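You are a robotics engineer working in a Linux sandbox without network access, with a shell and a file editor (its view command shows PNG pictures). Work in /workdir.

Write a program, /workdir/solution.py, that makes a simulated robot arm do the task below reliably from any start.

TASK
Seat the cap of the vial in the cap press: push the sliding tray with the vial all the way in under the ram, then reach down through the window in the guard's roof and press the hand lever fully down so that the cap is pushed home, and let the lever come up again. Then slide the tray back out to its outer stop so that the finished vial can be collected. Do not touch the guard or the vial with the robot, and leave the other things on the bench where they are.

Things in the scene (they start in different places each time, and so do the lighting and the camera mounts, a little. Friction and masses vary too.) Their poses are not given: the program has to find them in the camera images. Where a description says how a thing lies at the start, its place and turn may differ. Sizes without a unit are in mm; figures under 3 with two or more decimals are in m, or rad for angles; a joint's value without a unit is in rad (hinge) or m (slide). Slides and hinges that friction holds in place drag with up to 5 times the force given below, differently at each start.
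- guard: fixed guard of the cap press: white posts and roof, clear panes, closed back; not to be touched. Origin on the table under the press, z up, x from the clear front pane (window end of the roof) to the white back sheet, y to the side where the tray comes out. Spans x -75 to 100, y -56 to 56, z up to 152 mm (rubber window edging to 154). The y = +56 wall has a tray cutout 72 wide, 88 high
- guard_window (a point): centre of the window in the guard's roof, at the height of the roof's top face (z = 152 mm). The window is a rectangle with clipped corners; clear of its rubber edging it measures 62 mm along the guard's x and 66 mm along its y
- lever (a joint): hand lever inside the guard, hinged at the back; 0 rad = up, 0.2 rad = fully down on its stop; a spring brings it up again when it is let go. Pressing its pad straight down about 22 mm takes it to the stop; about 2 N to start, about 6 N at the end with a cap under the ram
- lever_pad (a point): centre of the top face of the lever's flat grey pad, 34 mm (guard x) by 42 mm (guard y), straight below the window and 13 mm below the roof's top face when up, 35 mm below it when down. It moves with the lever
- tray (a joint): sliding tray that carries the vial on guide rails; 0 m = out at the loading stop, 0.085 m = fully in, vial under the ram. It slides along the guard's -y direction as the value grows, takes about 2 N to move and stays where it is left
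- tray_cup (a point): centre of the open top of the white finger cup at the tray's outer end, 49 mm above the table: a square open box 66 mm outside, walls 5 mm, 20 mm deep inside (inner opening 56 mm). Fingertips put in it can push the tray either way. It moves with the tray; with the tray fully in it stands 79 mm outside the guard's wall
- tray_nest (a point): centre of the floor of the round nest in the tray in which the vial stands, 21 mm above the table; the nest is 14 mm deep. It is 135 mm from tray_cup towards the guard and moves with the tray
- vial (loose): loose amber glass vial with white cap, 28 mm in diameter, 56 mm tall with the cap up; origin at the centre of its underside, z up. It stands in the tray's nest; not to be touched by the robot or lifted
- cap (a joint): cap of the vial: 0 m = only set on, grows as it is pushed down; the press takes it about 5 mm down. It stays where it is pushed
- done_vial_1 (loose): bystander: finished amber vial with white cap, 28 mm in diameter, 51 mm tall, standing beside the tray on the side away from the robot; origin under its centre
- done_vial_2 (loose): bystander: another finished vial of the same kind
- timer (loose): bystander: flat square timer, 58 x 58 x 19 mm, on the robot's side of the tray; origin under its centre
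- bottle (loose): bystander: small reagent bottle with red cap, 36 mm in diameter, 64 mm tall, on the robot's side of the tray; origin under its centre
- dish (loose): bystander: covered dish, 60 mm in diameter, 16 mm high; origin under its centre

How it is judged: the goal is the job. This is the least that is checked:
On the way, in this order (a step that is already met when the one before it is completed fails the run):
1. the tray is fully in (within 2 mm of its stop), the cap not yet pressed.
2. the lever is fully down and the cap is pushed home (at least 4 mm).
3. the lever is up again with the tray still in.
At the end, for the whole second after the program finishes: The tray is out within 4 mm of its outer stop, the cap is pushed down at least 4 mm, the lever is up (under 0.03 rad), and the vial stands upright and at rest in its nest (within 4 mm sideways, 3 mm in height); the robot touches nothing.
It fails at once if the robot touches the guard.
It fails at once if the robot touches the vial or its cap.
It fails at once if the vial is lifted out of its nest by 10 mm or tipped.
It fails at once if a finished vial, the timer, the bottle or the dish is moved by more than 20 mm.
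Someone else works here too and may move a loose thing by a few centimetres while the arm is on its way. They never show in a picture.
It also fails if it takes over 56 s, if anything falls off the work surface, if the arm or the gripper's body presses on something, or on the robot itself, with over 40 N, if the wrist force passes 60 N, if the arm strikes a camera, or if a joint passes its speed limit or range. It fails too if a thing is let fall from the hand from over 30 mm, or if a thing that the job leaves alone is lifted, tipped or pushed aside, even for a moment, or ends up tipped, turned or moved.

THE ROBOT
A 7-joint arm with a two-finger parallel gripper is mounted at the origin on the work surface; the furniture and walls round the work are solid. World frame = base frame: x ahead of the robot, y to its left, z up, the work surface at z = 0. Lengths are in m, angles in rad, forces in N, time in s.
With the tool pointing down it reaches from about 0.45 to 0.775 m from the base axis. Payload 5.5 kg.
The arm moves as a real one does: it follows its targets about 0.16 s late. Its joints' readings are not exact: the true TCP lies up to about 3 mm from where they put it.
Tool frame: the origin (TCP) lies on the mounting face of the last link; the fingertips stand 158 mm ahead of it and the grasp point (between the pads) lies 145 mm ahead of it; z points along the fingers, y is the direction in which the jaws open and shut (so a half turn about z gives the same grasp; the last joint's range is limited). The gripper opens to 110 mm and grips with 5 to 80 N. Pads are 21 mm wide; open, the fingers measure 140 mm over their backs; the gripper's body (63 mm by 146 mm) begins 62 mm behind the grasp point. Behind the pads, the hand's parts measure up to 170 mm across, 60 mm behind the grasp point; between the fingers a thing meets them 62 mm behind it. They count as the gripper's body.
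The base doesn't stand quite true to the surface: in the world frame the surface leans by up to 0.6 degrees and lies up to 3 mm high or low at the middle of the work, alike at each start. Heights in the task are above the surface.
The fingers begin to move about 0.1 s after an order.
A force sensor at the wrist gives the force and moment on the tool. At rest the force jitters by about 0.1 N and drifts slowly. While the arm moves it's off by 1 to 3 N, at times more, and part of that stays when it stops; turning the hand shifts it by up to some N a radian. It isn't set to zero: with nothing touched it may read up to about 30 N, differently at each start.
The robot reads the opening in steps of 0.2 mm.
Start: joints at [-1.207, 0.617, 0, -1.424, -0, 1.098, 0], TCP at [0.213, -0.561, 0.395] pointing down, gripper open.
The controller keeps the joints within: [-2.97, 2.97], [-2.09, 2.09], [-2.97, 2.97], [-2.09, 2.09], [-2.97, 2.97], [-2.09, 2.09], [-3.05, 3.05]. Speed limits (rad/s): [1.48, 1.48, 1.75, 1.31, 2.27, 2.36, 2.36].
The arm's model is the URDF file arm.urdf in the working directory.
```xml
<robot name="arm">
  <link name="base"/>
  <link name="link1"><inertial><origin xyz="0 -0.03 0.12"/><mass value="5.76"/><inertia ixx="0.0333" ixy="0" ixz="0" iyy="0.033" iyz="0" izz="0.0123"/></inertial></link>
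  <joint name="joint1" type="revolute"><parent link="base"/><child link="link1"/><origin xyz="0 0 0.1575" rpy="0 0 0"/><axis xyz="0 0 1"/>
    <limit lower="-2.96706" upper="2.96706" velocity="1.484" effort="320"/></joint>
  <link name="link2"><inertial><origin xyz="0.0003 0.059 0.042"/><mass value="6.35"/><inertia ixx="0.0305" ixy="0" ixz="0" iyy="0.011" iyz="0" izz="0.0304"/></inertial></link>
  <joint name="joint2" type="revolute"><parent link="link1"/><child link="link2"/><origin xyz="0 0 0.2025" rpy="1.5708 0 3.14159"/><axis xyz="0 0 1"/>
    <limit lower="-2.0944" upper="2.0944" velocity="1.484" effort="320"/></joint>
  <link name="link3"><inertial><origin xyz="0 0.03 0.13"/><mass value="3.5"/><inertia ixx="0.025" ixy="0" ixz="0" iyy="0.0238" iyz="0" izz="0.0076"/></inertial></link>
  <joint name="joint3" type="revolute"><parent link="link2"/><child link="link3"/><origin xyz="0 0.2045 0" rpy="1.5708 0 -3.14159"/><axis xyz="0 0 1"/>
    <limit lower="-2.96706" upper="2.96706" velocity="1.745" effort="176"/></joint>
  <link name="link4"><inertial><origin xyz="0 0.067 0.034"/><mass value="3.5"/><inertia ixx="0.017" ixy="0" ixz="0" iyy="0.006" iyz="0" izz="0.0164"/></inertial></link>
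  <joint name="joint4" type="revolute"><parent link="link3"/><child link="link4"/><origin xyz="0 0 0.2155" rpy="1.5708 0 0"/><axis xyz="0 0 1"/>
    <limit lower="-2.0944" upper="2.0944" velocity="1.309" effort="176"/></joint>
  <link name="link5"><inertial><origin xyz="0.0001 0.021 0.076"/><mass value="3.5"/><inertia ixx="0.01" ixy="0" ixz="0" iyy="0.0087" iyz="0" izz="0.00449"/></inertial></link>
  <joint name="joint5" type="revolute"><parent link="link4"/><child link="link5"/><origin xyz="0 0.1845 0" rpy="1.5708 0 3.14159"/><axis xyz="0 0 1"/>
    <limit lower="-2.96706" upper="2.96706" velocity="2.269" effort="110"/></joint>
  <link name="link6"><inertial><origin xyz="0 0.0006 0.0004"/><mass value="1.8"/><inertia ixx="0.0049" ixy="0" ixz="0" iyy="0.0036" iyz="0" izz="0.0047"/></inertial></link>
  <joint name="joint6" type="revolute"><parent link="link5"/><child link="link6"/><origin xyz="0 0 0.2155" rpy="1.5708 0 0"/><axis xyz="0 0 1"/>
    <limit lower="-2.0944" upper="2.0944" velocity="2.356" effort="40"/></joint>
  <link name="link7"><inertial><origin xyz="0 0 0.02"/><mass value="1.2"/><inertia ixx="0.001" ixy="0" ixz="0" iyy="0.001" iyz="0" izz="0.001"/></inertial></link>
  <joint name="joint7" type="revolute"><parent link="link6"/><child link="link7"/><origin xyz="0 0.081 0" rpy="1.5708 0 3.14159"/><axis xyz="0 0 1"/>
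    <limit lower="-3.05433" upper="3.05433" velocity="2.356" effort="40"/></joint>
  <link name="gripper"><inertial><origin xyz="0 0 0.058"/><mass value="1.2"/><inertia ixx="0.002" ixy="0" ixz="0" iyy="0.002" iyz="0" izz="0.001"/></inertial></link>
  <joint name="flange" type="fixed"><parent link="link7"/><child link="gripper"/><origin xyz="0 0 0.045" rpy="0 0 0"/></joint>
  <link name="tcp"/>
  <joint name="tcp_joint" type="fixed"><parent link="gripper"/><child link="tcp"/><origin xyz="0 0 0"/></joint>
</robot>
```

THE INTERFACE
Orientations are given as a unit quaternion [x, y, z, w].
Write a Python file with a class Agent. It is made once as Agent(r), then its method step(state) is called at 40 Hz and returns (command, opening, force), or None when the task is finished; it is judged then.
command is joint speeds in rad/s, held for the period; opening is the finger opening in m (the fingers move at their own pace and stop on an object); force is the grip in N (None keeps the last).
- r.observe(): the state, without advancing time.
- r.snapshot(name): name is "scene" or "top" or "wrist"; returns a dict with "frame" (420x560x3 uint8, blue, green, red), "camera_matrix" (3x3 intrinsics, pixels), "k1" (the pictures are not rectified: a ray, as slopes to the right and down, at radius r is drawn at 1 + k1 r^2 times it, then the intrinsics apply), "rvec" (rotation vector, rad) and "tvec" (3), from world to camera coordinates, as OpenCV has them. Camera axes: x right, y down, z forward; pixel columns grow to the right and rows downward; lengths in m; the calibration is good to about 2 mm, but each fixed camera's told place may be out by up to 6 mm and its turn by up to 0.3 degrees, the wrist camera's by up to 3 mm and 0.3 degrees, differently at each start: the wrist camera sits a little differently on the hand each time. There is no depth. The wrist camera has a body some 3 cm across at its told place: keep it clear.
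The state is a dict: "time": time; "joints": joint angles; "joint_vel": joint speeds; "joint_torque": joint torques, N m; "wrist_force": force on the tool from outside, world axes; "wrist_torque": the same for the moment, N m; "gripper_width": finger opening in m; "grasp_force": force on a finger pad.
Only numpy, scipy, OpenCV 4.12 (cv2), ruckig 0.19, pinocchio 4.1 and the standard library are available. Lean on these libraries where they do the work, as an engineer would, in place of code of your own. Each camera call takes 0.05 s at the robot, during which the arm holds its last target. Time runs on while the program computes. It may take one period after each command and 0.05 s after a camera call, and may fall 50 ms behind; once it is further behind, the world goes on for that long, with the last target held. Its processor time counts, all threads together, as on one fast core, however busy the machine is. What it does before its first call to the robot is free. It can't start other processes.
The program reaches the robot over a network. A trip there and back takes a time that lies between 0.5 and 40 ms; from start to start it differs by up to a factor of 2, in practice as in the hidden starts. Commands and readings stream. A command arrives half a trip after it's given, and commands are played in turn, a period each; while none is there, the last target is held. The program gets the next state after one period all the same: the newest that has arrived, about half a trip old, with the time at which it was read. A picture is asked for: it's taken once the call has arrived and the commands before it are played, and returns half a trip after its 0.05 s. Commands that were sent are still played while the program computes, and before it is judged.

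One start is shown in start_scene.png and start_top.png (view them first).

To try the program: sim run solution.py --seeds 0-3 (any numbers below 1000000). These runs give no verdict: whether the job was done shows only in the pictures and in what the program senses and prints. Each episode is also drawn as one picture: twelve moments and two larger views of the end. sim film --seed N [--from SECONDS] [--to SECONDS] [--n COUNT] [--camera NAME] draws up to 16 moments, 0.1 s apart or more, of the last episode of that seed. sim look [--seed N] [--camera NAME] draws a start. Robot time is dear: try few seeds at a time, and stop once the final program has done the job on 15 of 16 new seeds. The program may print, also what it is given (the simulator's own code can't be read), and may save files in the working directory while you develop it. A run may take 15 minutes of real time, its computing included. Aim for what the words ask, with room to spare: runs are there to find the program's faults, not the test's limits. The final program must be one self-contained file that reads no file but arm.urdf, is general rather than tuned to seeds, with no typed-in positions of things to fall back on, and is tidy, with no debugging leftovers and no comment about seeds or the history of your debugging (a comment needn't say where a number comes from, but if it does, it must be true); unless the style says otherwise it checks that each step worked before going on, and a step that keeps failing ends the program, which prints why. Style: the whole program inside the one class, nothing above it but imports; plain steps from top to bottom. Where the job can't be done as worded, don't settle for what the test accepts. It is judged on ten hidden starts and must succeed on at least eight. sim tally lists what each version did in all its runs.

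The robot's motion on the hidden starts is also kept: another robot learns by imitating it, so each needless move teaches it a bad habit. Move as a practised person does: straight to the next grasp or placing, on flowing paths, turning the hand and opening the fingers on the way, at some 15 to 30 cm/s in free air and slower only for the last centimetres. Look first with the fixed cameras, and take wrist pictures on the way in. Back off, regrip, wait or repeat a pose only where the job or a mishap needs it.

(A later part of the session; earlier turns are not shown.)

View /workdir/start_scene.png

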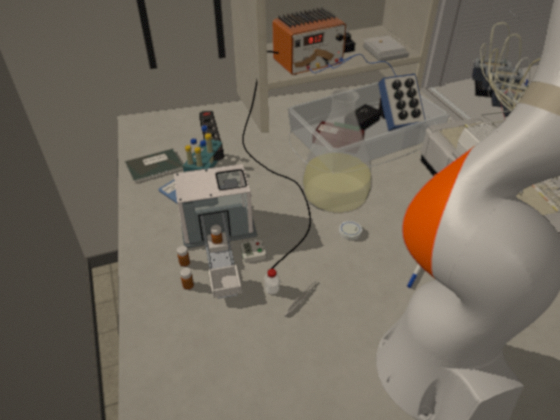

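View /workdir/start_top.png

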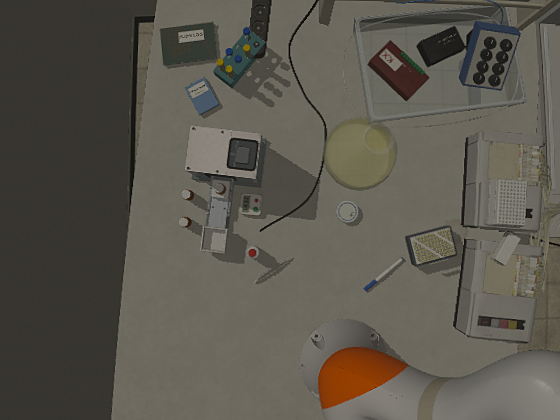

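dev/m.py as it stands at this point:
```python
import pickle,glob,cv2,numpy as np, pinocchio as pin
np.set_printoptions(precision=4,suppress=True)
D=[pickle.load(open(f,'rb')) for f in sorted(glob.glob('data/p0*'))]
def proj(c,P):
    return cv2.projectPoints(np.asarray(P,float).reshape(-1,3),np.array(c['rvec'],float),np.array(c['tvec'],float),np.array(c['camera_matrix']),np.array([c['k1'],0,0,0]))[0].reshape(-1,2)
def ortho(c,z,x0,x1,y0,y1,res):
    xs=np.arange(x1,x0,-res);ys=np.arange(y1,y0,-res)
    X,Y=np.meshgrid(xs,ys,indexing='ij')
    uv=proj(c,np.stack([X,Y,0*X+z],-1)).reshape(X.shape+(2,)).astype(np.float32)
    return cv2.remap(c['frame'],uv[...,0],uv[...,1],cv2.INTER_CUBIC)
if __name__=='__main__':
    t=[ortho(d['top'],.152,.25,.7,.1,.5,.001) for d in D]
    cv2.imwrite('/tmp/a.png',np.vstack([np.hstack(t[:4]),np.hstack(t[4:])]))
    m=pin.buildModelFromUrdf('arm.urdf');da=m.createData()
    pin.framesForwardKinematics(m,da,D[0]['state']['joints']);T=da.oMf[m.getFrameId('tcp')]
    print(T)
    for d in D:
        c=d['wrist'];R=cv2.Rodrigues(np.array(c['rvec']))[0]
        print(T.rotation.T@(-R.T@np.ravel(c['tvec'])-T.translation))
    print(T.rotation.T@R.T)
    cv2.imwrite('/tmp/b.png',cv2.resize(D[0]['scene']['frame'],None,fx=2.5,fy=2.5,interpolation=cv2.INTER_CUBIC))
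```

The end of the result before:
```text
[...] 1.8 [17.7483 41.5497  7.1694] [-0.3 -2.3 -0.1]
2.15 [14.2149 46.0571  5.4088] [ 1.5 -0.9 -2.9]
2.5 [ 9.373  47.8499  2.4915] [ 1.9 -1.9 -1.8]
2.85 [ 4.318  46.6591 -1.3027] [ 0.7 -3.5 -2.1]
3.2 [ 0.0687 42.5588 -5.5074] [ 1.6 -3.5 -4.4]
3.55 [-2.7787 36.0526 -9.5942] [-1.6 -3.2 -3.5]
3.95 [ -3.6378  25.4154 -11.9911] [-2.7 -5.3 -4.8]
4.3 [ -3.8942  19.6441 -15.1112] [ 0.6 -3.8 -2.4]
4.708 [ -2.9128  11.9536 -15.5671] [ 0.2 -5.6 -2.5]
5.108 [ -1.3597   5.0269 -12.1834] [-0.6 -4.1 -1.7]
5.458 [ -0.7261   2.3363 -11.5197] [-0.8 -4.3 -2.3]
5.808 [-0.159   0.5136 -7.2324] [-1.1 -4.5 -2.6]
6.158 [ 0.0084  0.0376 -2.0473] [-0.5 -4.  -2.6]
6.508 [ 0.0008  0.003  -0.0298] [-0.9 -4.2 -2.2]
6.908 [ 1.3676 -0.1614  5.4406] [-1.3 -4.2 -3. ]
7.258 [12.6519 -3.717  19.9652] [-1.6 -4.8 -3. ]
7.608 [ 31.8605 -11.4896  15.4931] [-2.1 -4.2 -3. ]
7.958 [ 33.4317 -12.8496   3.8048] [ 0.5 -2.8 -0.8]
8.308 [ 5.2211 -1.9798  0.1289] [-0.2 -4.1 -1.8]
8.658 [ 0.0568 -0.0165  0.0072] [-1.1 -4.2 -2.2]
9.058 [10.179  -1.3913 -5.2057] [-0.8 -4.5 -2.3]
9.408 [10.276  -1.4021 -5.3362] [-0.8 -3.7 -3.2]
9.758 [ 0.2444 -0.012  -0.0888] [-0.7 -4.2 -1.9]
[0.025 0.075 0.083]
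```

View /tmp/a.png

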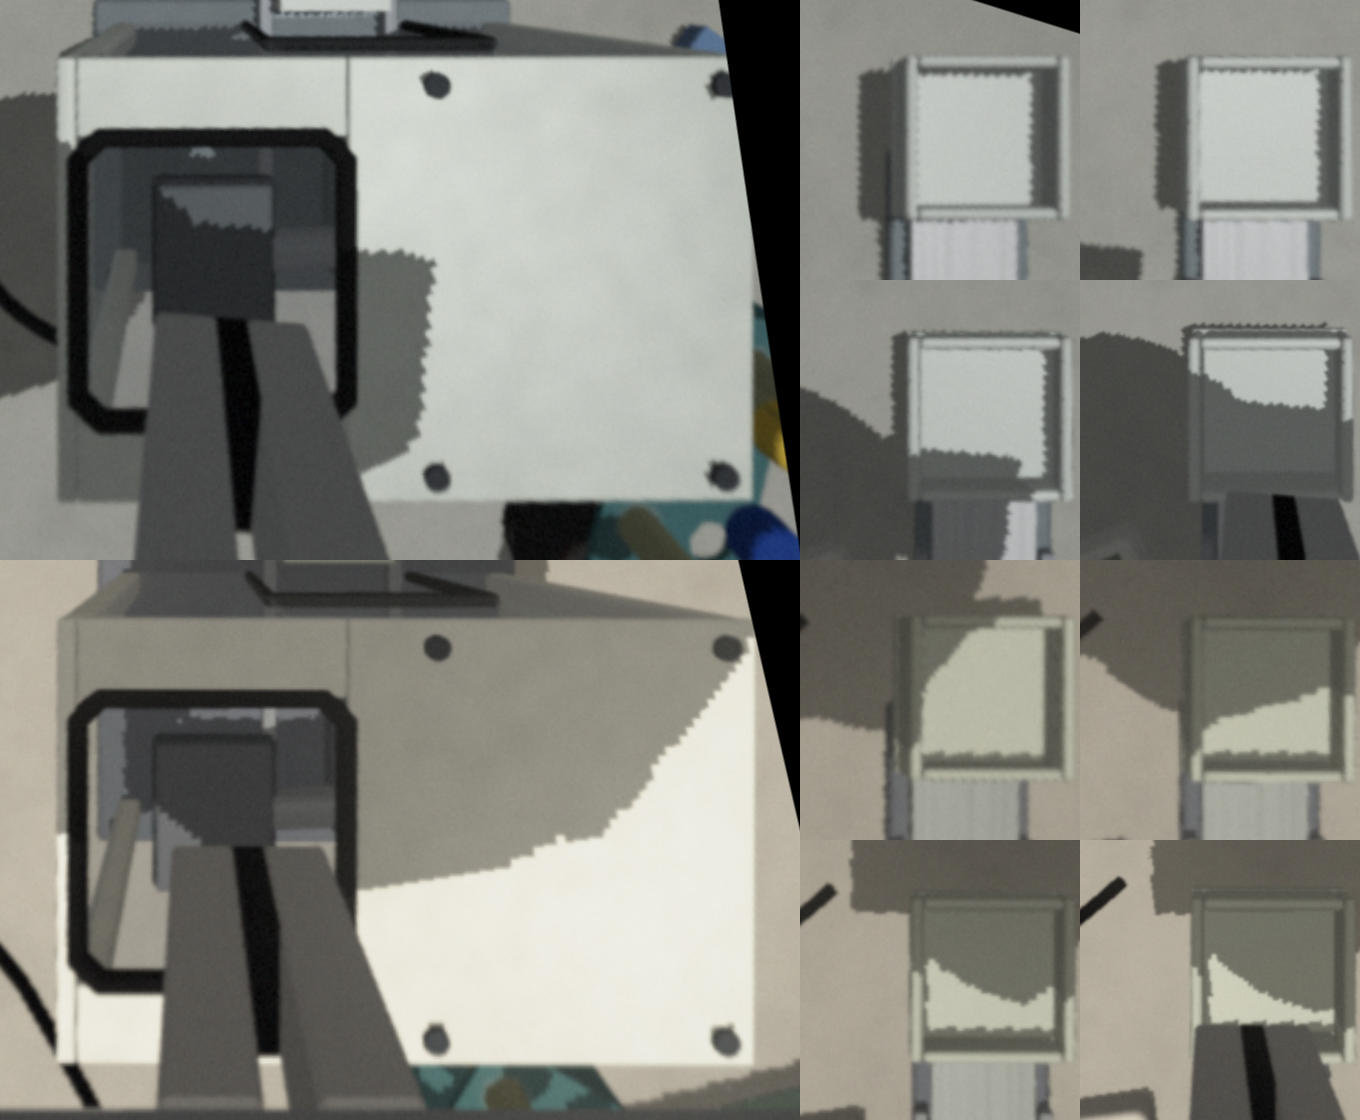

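```bash
cd /workdir; cat > solution.py <<'E'
import cv2
import numpy as np
import pinocchio as pin
from scipy.interpolate import BPoly
from scipy.ndimage import gaussian_filter1d
from scipy.optimize import least_squares


class Agent:
    """Seats a vial's cap in the cap press, using the shut fingers as one fingertip.

    A pose of the press is (x, y, z, yaw) of the guard's frame. Paths are those of
    the fingertips. The hand points down with its narrow side to the guard and its
    camera away from it.
    """

    # The press, in the guard's frame (m).
    WINDOW = np.array([-0.037, 0.0, 0.154])     # centre, on top of the edging
    WINDOW_HALF = np.array([0.031, 0.033])
    EDGING = 0.005
    SCREWS = np.array([[x, y, 0.153] for x in (0.0195, 0.092) for y in (-0.049, 0.049)])
    PAD_UP, PAD_DOWN = 0.139, 0.117
    CUP = np.array([0.020, 0.220, 0.049])       # centre of the rim, tray out
    RIM_HALF = 0.0305
    TRAY_TRAVEL = 0.085

    # The hand and its motion.
    DT = 0.025
    TIP = np.array([0.0, 0.0, 0.158])
    PLAY = 0.0175                               # fingertips to cup wall, from the centre
    TIP_IN_CUP = 0.039
    FAST, NEAR, PUSH, CREEP = 0.28, 0.15, 0.08, 0.008
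    ACCEL = 0.6
    TRAY_STOP_FORCE, LEVER_STOP_FORCE = 15.0, 22.0
    STOP_TOLERANCE = 0.008
    TRIES = 3

    class Failed(Exception):
        """A step did not work."""

    def __init__(self, r):
        self.r = r
        self.model = pin.buildModelFromUrdf("arm.urdf")
        self.data = self.model.createData()
        self.tcp = self.model.getFrameId("tcp")
        self.state = r.observe()
        self.q = np.array(self.state["joints"], float)
        start = self.hand(self.q)
        self.target = start.act(self.TIP)
        self.yaw = np.arctan2(start.rotation[1, 0], start.rotation[0, 0])
        self.press = None
        self.steps = self.job()

    def step(self, state):
        self.state = state
        try:
            return next(self.steps), 0.0, 20.0
        except StopIteration:
            return None
        except self.Failed as why:
            print("Stopped:", why)
            return None

    # ---- The job ----

    def job(self):
        yield from self.look(self.find_press, "the press")
        yield from self.push_tray_in()
        yield from self.press_lever()
        yield from self.pull_tray_out()
        yield from self.withdraw()
        print("Done: the cap is pressed and the tray is out.")

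    def push_tray_in(self):
        x, y, _ = self.CUP
        entry = y - self.PLAY / 2
        above = self.place([x, entry, 0.34])
        bearing = np.arctan2(above[1], above[0])
        halfway = (bearing + np.arctan2(self.target[1], self.target[0])) / 2
        swing = self.local([0.54 * np.cos(halfway), 0.54 * np.sin(halfway), 0.36])
        yaw = bearing + (self.press[3] - np.pi / 2 - bearing) % (2 * np.pi)
        legs = [(self.FAST, swing, [x, entry, 0.34], [x, entry, 0.10]),
                (self.NEAR, [x, entry, self.TIP_IN_CUP + 0.008]),
                (self.PUSH, [x, entry, self.TIP_IN_CUP], [x, entry - 0.008, self.TIP_IN_CUP])]
        stop = [x, y - self.TRAY_TRAVEL - self.PLAY, self.TIP_IN_CUP]
        yield from self.push(legs, stop, self.TRAY_STOP_FORCE, "the tray's inner stop",
                             yaw=yaw, look=([x, entry, 0.10], 0.10, self.find_cup, "the cup"))

    def press_lever(self):
        self.tray_pose = self.press.copy()
        x, y, z = self.local(self.target)
        y += 0.006
        wx, wy, _ = self.WINDOW
        legs = [(self.NEAR, [x, y, z], [x, y, z + 0.015]),
                (self.FAST, [x, y, 0.10]),
                (self.FAST, [x, y, 0.22], [wx, wy, 0.23], [wx, wy, 0.17]),
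                (self.PUSH, [wx, wy, self.PAD_UP])]
        stop = [wx, wy, self.PAD_DOWN + 0.002]
        yield from self.push(legs, stop, self.LEVER_STOP_FORCE, "the lever's stop",
                             look=([wx, wy, 0.17], 0.025, self.find_window, "the window"))

    def pull_tray_out(self):
        wx, wy, _ = self.local(self.target)
        x, y, _ = self.CUP
        entry = y - self.TRAY_TRAVEL + self.PLAY / 2
        legs = [(self.PUSH, [wx, wy, self.PAD_UP + 0.005]),
                (self.NEAR, [wx, wy, 0.17]),
                (self.FAST, [wx, wy, 0.23], [x, entry, 0.22], [x, entry, 0.10]),
                (self.NEAR, [x, entry, self.TIP_IN_CUP + 0.008]),
                (self.PUSH, [x, entry, self.TIP_IN_CUP], [x, entry + 0.008, self.TIP_IN_CUP])]
        stop = [x, y + self.PLAY, self.TIP_IN_CUP]
        yield from self.push(legs, stop, self.TRAY_STOP_FORCE, "the tray's outer stop",
                             look=([wx, wy + 0.03, 0.20], 0.015, self.check_lever, "the lever up"))

    def withdraw(self):
        x, y, z = self.local(self.target)
        y -= 0.006
        yield from self.move([(self.NEAR, [x, y, z], [x, y, z + 0.015]), (self.FAST, [x, y, 0.15])])
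        yield from self.look(self.find_cup, "the cup at the outer stop")

    def check_lever(self):
        self.r.snapshot("wrist")
        return True

    # ---- Motion ----

    def push(self, legs, stop, force, name, **options):
        """Follows the legs, goes straight on to a hard stop and creeps against it."""
        along = np.subtract(stop, legs[-1][-1])
        along /= np.linalg.norm(along)
        margin = self.STOP_TOLERANCE * along
        legs = legs + [(self.PUSH, stop - margin), (self.CREEP, stop + 1.5 * margin)]
        met = yield from self.move(legs, feel=(self.place(along) - self.press[:3], force), **options)
        off = (self.local(self.tip()) - stop) @ along
        print(name, met, round(off * 1000, 1))
        if not met or abs(off) > self.STOP_TOLERANCE:
            raise self.Failed(f"did not meet {name}")

    def move(self, legs, yaw=None, look=None, feel=None):
        path, leg_of = self.plan(legs)
        first_yaw, start, pose = self.yaw, self.target, self.press.copy()
        turn = 0.0 if yaw is None else yaw - first_yaw
        turn_ticks = max(1, 0.7 * np.sum(leg_of == 0))
        forces, shift, seen = [], np.zeros(3), None
        for i, (point, leg) in enumerate(zip(path, leg_of)):
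            if look and np.linalg.norm(point - look[0]) < look[1]:
                yield from self.look(*look[2:])
                look, seen = None, i
            blend = 0.0 if seen is None else self.ease((i - seen) / 16)
            target = (1 - blend) * self.place(point, pose) + blend * self.place(point)
            yield self.steer(target, first_yaw + turn * self.ease(i / turn_ticks))
            if feel:
                load = -self.state["wrist_force"] @ feel[0]
                if leg < len(legs) - 2:
                    forces.append(load)
                elif load - np.median(forces[-20:]) > feel[1]:
                    yield self.steer(self.tip(), self.yaw)
                    return True
        return False

    def plan(self, legs):
        """Times a chain of Bezier legs, each (speed, control points...), from rest to rest.

        Returns a point for each period, in the guard's frame, and the leg it lies on.
        """
        points, speeds = [self.local(self.target)], [0.0]
        samples = np.linspace(0, 1, 101)[1:]
        for speed, *controls in legs:
            points.extend(BPoly(np.array([points[-1], *controls])[:, None], [0, 1])(samples))
            speeds.extend([speed] * len(samples))
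        points = np.array(points)
        steps = np.maximum(np.linalg.norm(np.diff(points, axis=0), axis=1), 1e-9)
        s = np.r_[0, np.cumsum(steps)]
        tangents = np.diff(points, axis=0) / steps[:, None]
        bend = np.linalg.norm(np.diff(tangents, axis=0), axis=1) / steps[1:]
        v2 = np.minimum(np.square(speeds), np.r_[0, self.ACCEL / (bend + 1e-6), 0])
        gain = 2 * self.ACCEL * s
        v2 = np.minimum.accumulate(v2 - gain) + gain
        v2 = np.minimum.accumulate((v2 + gain)[::-1])[::-1] - gain
        v = np.sqrt(np.maximum(v2, 0))
        t = np.r_[0, np.cumsum(2 * steps / (v[1:] + v[:-1]))]
        ticks = np.arange(0, t[-1] + 4 * self.DT, self.DT)
        path = np.column_stack([np.interp(ticks, t, c) for c in points.T])
        leg_of = np.searchsorted(t[len(samples):-1:len(samples)], ticks)
        return gaussian_filter1d(path, 1.5, axis=0, mode="nearest"), leg_of

    def steer(self, target, yaw):
        """Joint speeds that take the fingertips' target to a point in one period."""
        goal = pin.SE3(pin.rpy.rpyToMatrix(np.pi, 0.0, yaw), target + self.TIP)
        q, used = self.q.copy(), [0, 1, 3, 4, 5, 6]
        for _ in range(3):
            error = pin.log6(self.hand(q).actInv(goal)).vector
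            jacobian = pin.computeFrameJacobian(self.model, self.data, q, self.tcp)
            q[used] += np.linalg.solve(jacobian[:, used], error)
        q = np.clip(q, self.model.lowerPositionLimit + 0.03, self.model.upperPositionLimit - 0.03)
        speeds = (q - self.q) / self.DT
        speeds /= max(1.0, np.max(np.abs(speeds) / (0.85 * self.model.velocityLimit)))
        self.q = self.q + speeds * self.DT
        self.target, self.yaw = target, yaw
        return speeds

    def hand(self, q):
        pin.framesForwardKinematics(self.model, self.data, np.asarray(q, float))
        return self.data.oMf[self.tcp].copy()

    def tip(self):
        return self.hand(self.state["joints"]).act(self.TIP)

    def hold(self, seconds):
        for _ in range(round(seconds / self.DT)):
            yield np.zeros(7)

    @staticmethod
    def ease(u):
        return (1 - np.cos(np.pi * min(u, 1.0))) / 2

    # ---- Vision ----

    def look(self, find, name):
        """Takes pictures until find() succeeds; the arm waits only after a miss."""
        for _ in range(self.TRIES):
            if find():
                return
            yield from self.hold(0.3)
        raise self.Failed(f"could not see {name}")

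    def find_press(self):
        """Searches the top picture for the window's dark edging and the roof's four screws."""
        shot, cell = self.picture("top"), 0.003
        x, y = np.meshgrid(np.arange(0.1, 0.9, cell), np.arange(-0.7, 0.7, cell), indexing="ij")
        plan = self.sample(shot, np.stack([x, y, np.full_like(x, self.WINDOW[2])], -1))
        dark = 1 - np.exp(-cv2.morphologyEx(plan, cv2.MORPH_BLACKHAT, np.ones((5, 5))))
        spots = cv2.dilate(dark, np.ones((5, 5)))
        u, v = np.mgrid[-18:19, -18:19] * cell
        guesses = []
        for yaw in np.radians(np.arange(0, 90, 5)):
            c, s = np.cos(yaw), np.sin(yaw)
            dx, dy = np.abs([c * u + s * v, c * v - s * u]) - self.WINDOW_HALF.mean()
            out = np.maximum(np.maximum(dx, dy), (dx + dy + self.EDGING) / np.sqrt(2))
            ring = np.exp(-((out - self.EDGING / 2) / cell) ** 2)
            around = (out > 0.007) & (out < 0.014)
            match = cv2.filter2D(dark, -1, ring / ring.sum() - around / around.sum())
            at = np.unravel_index(match.argmax(), match.shape)
            for quarter in range(4):
                pose = self.pose_with_window([x[at], y[at]], yaw + quarter * np.pi / 2)
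                screws = (self.place(self.SCREWS, pose)[:, :2] - [x[0, 0], y[0, 0]]) / cell
                i, j = np.clip(np.rint(screws).astype(int), 0, np.array(x.shape) - 1).T
                guesses.append((match[at] * np.sort(spots[i, j])[:3].mean(), pose))
        pose, support = self.fit_window(shot, max(guesses, key=lambda g: g[0])[1])
        print("press", pose.round(4), support, np.sort([g[0] for g in guesses])[-6:].round(3))
        if support < 0.7:
            return False
        self.press = pose
        return True

    def find_window(self):
        pose, support = self.fit_window(self.picture("wrist"), self.press)
        print("window", (self.local(self.place(self.WINDOW, pose)) - self.WINDOW).round(4), np.degrees(pose[3] - self.press[3]), support)
        if support < 0.6:
            return False
        self.press = pose
        return True

    def fit_window(self, shot, pose):
        """Fits the edging's outer outline. Returns the pose and the share of the outline that agrees."""
        points, normals = self.outline(self.WINDOW_HALF + self.EDGING, 0.010)
        turning = points[:, 0] * normals[:, 1] - points[:, 1] * normals[:, 0]
        effects = np.column_stack([normals[:, :2], turning, np.ones(len(points))])  # x, y, yaw, size
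        for reach in (0.010, 0.005, 0.003):
            offsets = np.arange(-reach, reach + 1e-6, 0.0005)
            probes = self.WINDOW + points[:, None] + offsets[:, None] * normals[:, None]
            slopes = gaussian_filter1d(self.sample(shot, self.place(probes, pose)), 1.5, order=1)
            edges = offsets[slopes.argmax(axis=1)]
            fit = least_squares(lambda p: effects @ p - edges, np.zeros(4), lambda p: effects,
                                loss="soft_l1" if reach > 0.005 else "cauchy", f_scale=0.0007, max_nfev=15)
            centre = self.place(self.WINDOW + [*fit.x[:2], 0], pose)
            pose = self.pose_with_window(centre, pose[3] + fit.x[2])
        return pose, np.mean((np.abs(fit.fun) < 0.0012) & (slopes.max(axis=1) > 0.02))

    def find_cup(self):
        """Finds the cup's rim, a thin bright square, and shifts the press's pose to agree."""
        shot, cell, half, reach = self.picture("wrist"), 0.001, 60, 22
        x, y = np.mgrid[-half:half + 1, -half:half + 1] * cell
        plan = self.sample(shot, self.place(self.CUP + np.stack([x, y, np.full_like(x, -0.001)], -1)))
        plan = cv2.GaussianBlur(plan, (0, 0), 0.7)
        a, b = round(self.RIM_HALF / cell - 0.5), round(self.RIM_HALF / cell + 0.5)
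        match = 0
        for axis in (0, 1):
            ridge = plan - np.maximum(np.roll(plan, 3, axis), np.roll(plan, -3, axis))
            walls = np.zeros((2 * b + 1, 2 * b + 1), np.float32)
            walls[[0, b - a, b + a, 2 * b], 5:-5] = 1
            match = match + cv2.filter2D(np.clip(ridge / 0.06, 0, 1), -1, (walls.T if axis else walls) / walls.sum() / 2)
        near = (slice(half - reach, half + reach + 1),) * 2
        best = match[near].argmax()
        shift = [x[near].flat[best], y[near].flat[best], 0]
        print("cup", shift, match[near].max())
        if match[near].max() < 0.2:
            return False
        self.press = np.r_[self.place(shift), self.press[3]]
        return True

    def picture(self, camera):
        """A snapshot with its log brightness added, in which contrast is alike in light and shade."""
        shot = self.r.snapshot(camera)
        return {**shot, "light": np.log(cv2.cvtColor(shot["frame"], cv2.COLOR_BGR2GRAY).astype(np.float32) + 10)}

    @staticmethod
    def sample(shot, points):
        """Log brightness at a two-dimensional array of world points."""
        seen = points @ cv2.Rodrigues(np.asarray(shot["rvec"], float))[0].T + np.ravel(shot["tvec"])
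        rays = seen[..., :2] / seen[..., 2:]
        rays *= 1 + shot["k1"] * np.sum(rays ** 2, axis=-1, keepdims=True)
        matrix = np.asarray(shot["camera_matrix"])
        pixels = (rays @ matrix[:2, :2].T + matrix[:2, 2]).astype(np.float32)
        return cv2.remap(shot["light"], pixels, None, cv2.INTER_LINEAR, borderMode=cv2.BORDER_REPLICATE)

    @staticmethod
    def outline(half, corner):
        """Points on a rectangle's sides, short of its corners, and their outward normals."""
        points, normals = [], []
        for nx, ny in ((1, 0), (0, 1), (-1, 0), (0, -1)):
            for along in np.linspace(-1, 1, 16):
                points.append([*(half * [nx, ny] + along * (half - corner) * [ny, nx]), 0])
                normals.append([nx, ny, 0])
        return np.array(points), np.array(normals, float)

    # ---- Frames ----

    def place(self, points, pose=None):
        """From the guard's frame to the world."""
        pose = self.press if pose is None else pose
        return np.asarray(points) @ pin.rpy.rpyToMatrix(0.0, 0.0, pose[3]).T + pose[:3]

    def local(self, points):
        """From the world to the guard's frame."""
        return (np.asarray(points) - self.press[:3]) @ pin.rpy.rpyToMatrix(0.0, 0.0, self.press[3])

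    def pose_with_window(self, centre, yaw):
        offset = self.place(self.WINDOW, np.array([0, 0, 0, yaw]))
        return np.array([centre[0] - offset[0], centre[1] - offset[1], 0, yaw])
E
cat > dev/wrap.txt <<'E'

import pickle as _p, time as _t
_A=Agent
class _R:
    def __init__(s,r): s.r=r;s.pics=[];s.a=None
    def observe(s): return s.r.observe()
    def snapshot(s,n):
        c=s.r.snapshot(n);s.pics.append((s.a.state['time'],n,c,None if s.a.press is None else s.a.press.copy()));return c
class Agent(_A):
    def __init__(s,r):
        s.log=[];super().__init__(_R(r));s.r.a=s
    def step(s,st):
        o=super().step(st);s.log.append((st,s.target.copy(),s.tip(),None if s.press is None else s.press.copy()))
        if o is None:
            f='/workdir/data/r_%d.pkl'%(_t.time()*1000);print(f);_p.dump(dict(log=s.log,pics=s.r.pics),open(f,'wb'))
        return o
E
cat > dev/off.py <<'E'
import sys;sys.path.insert(0,'.')
from m import *
import time
from solution import Agent
class R:
    def observe(s):return D[0]['state']
    def snapshot(s,n):return s.c
r=R();a=Agent(r)
if __name__=='__main__':
  for d in D:
    r.c=d['top'];t=time.process_time();a.find_press();print(time.process_time()-t)
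  for f in sorted(glob.glob('data/p1*')):
    P=[p for _,p in pickle.load(open(f,'rb'))['pics']];r.c=P[0];a.find_press();g=a.press.copy()
    for k in (1,2,3,4):a.press=g.copy();r.c=P[k];t=time.process_time();a.find_cup()
    print(time.process_time()-t);g=a.press.copy()
    for k in (5,6):a.press=g.copy();r.c=P[k];t=time.process_time();a.find_window()
    print(time.process_time()-t)
E
python3 dev/off.py
```

```text
press [0.6122 0.2509 0.     1.4346] 1.0 [0.08  0.094 0.108 0.125 0.203 0.233]
0.139087411
press [0.5791 0.2417 0.     1.0019] 1.0 [0.096 0.117 0.15  0.18  0.239 0.242]
0.13091385
press [0.6482 0.1988 0.     1.1226] 1.0 [0.103 0.105 0.117 0.141 0.195 0.249]
0.12459738100000006
press [0.553  0.3117 0.     1.3284] 1.0 [0.1   0.138 0.154 0.157 0.221 0.254]
0.12419800600000008
press [0.5379 0.2605 0.     0.9902] 1.0 [0.179 0.197 0.2   0.23  0.233 0.285]
0.133746272
press [0.6343 0.1833 0.     1.442 ] 1.0 [0.082 0.089 0.1   0.129 0.216 0.217]
0.12832382800000008
press [0.5627 0.2588 0.     1.1013] 1.0 [0.108 0.127 0.133 0.179 0.186 0.246]
0.12952262800000014
press [0.5328 0.2582 0.     1.0171] 1.0 [0.091 0.098 0.105 0.106 0.133 0.149]
0.12919752099999982
press [0.6482 0.1988 0.     1.1226] 1.0 [0.103 0.105 0.117 0.141 0.195 0.249]
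cup [np.float64(-0.002), np.float64(0.003), 0] 0.6998366
cup [np.float64(-0.002), np.float64(0.003), 0] 0.6138071
cup [np.float64(-0.002), np.float64(0.002), 0] 0.6042785
cup [np.float64(-0.002), np.float64(0.002), 0] 0.52670693
0.004250454000000126
window [ 0.0015 -0.0005  0.    ] 0.8931622114447177 0.703125
window [ 0.0011 -0.0007  0.    ] 0.8456760504419938 0.8125
0.005199696000000031
press [0.6122 0.2509 0.     1.4346] 1.0 [0.08  0.094 0.108 0.125 0.203 0.233]
cup [np.float64(-0.009000000000000001), np.float64(-0.006), 0] 0.5155437
cup [np.float64(-0.009000000000000001), np.float64(-0.006), 0] 0.421997
cup [np.float64(-0.009000000000000001), np.float64(-0.007), 0] 0.5160597
cup [np.float64(-0.01), np.float64(-0.006), 0] 0.37418666
0.004081497000000045
window [ 0.0018 -0.0007  0.    ] 0.1900028636983215 0.65625
window [ 0.0014 -0.0005  0.    ] 0.6325740885183215 0.828125
0.00456585399999998
```

```bash
cd /workdir; sed -i 's/if support < 0.6:/if support < 0.5:/' solution.py; cat solution.py dev/wrap.txt > dev/logged.py; sim run dev/logged.py --seeds 0-1
cat > dev/pl.py <<'E'
import sys,pickle,glob,numpy as np,cv2
n=int(sys.argv[1]);rows=[]
for f in sorted(glob.glob('data/r_*'))[-n:]:
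    d=pickle.load(open(f,'rb'));L=d['log'];t=np.array([l[0]['time'] for l in L]);g=L[-1][3];c,s=np.cos(g[3]),np.sin(g[3]);R=np.array([[c,-s,0],[s,c,0],[0,0,1]])
    F=np.array([l[0]['wrist_force'] for l in L])@R;F-=np.median(F[150:200],0);P=np.array([l[2] for l in L])
    v=np.linalg.norm(np.gradient(P,t,axis=0),axis=1)
    im=np.full((300,1600,3),255,np.uint8);X=t*1600/max(t)
    for y in range(-30,31,10):cv2.line(im,(0,150-y*4),(1600,150-y*4),(210,)*3)
    for k in range(int(max(t))+1):cv2.putText(im,str(k),(int(k*1600/max(t)),295),0,.4,(0,0,0))
    for y,col in ((F[:,0],(0,0,255)),(F[:,1],(0,160,0)),(F[:,2],(255,0,0)),(v*100,(0,0,0))):
        cv2.polylines(im,[np.c_[X,150-4*y].astype(np.int32)],False,col,1,cv2.LINE_AA)
    cv2.putText(im,f,(5,15),0,.4,(0,0,0));rows.append(im)
cv2.imwrite('/tmp/f.png',np.vstack(rows))
E
python3 dev/pl.py 2
```

View /tmp/f.png

```text
seed 0: ran (17.46 s, 0.07 s of it while the program computed)
  peaks (forces smoothed over 0.04 s; joint_speed as a share of its limit): {'wrist_N': 29.69, 'joint_speed': 0.68}
  printed:
    press [0.6482 0.1988 0.     1.1226] 1.0 [0.103 0.105 0.117 0.141 0.195 0.249]
    cup [np.float64(-0.002), np.float64(0.003), 0] 0.5729979
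    the tray's inner stop True 0.1
    window [ 0.0014 -0.0013  0.    ] 0.39144061222114934 0.6875
    the lever's stop True -0.7
    the tray's outer stop True 0.5
    cup [np.float64(-0.001), np.float64(0.0), 0] 0.40700853
    Done: the cap is pressed and the tray is out.
    /workdir/data/r_1799219200403.pkl
seed 1: ran (17.34 s, 0.08 s of it while the program computed)
  peaks (forces smoothed over 0.04 s; joint_speed as a share of its limit): {'wrist_N': 27.83, 'joint_speed': 0.77}
  printed:
    press [0.6122 0.2509 0.     1.4346] 1.0 [0.08  0.094 0.108 0.125 0.203 0.233]
    cup [np.float64(-0.009000000000000001), np.float64(-0.006), 0] 0.43987775
    the tray's inner stop True -0.2
    window [ 0.0005 -0.0005  0.    ] 0.23476958064164355 0.6875
    the lever's stop True -0.5
    the tray's outer stop True 0.1
    cup [np.float64(-0.001), np.float64(0.0), 0] 0.4439835
    Done: the cap is pressed and the tray is out.
    /workdir/data/r_1799219201223.pkl
seed 0 drawn, picture: /workdir/pics/film_12_0.png
seed 1 drawn, picture: /workdir/pics/film_12_1.png
2 run
```

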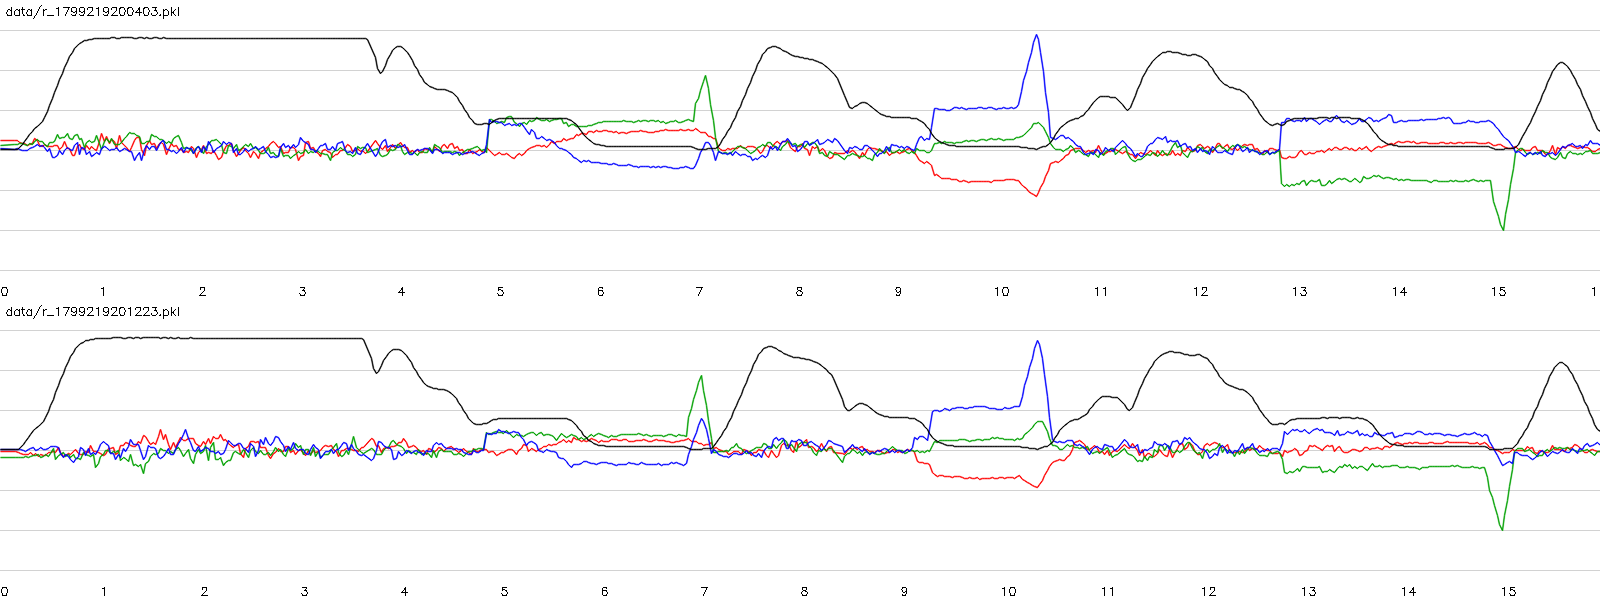

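View /workdir/pics/film_12_0.png

```bash
cd /workdir; cat > dev/v2.py <<'E'
import sys,pickle,glob,numpy as np,cv2
rows=[]
for f in sorted(glob.glob('data/r_*'))[-int(sys.argv[1]):]:
    d=pickle.load(open(f,'rb'));rows.append(np.hstack([p[2]['frame'][:380,110:510] for p in d['pics'][1:5]]))
cv2.imwrite('/tmp/a.png',np.vstack(rows))
E
python3 dev/v2.py 2; sim tally
```

View /tmp/a.png

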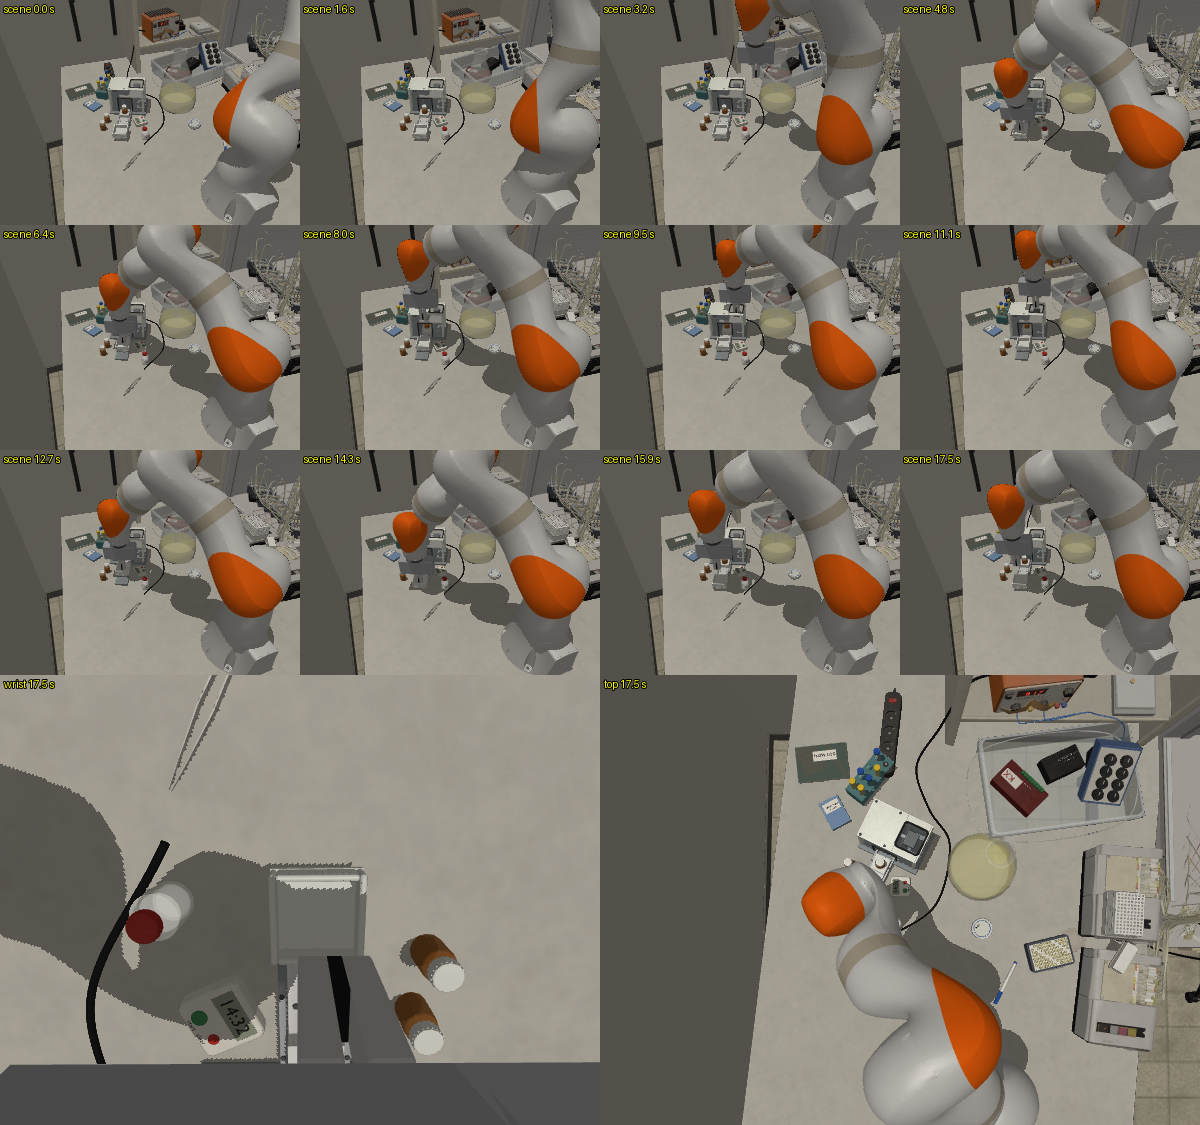

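```text
version 1, dev/probe0.py: 8 runs, on seeds 0-7; peak wrist force 0 N, highest fall 0 mm, largest shift of a thing to be left alone 0 mm
version 2, dev/probe1.py: 2 runs, on seeds 0-1; peak wrist force 2 N, highest fall 0 mm, largest shift of a thing to be left alone 0 mm
version 3, dev/logged.py: 2 runs, on seeds 0-1; peak wrist force 30 N, highest fall 0 mm, largest shift of a thing to be left alone 0 mm
The program as it stands hasn't run.
```

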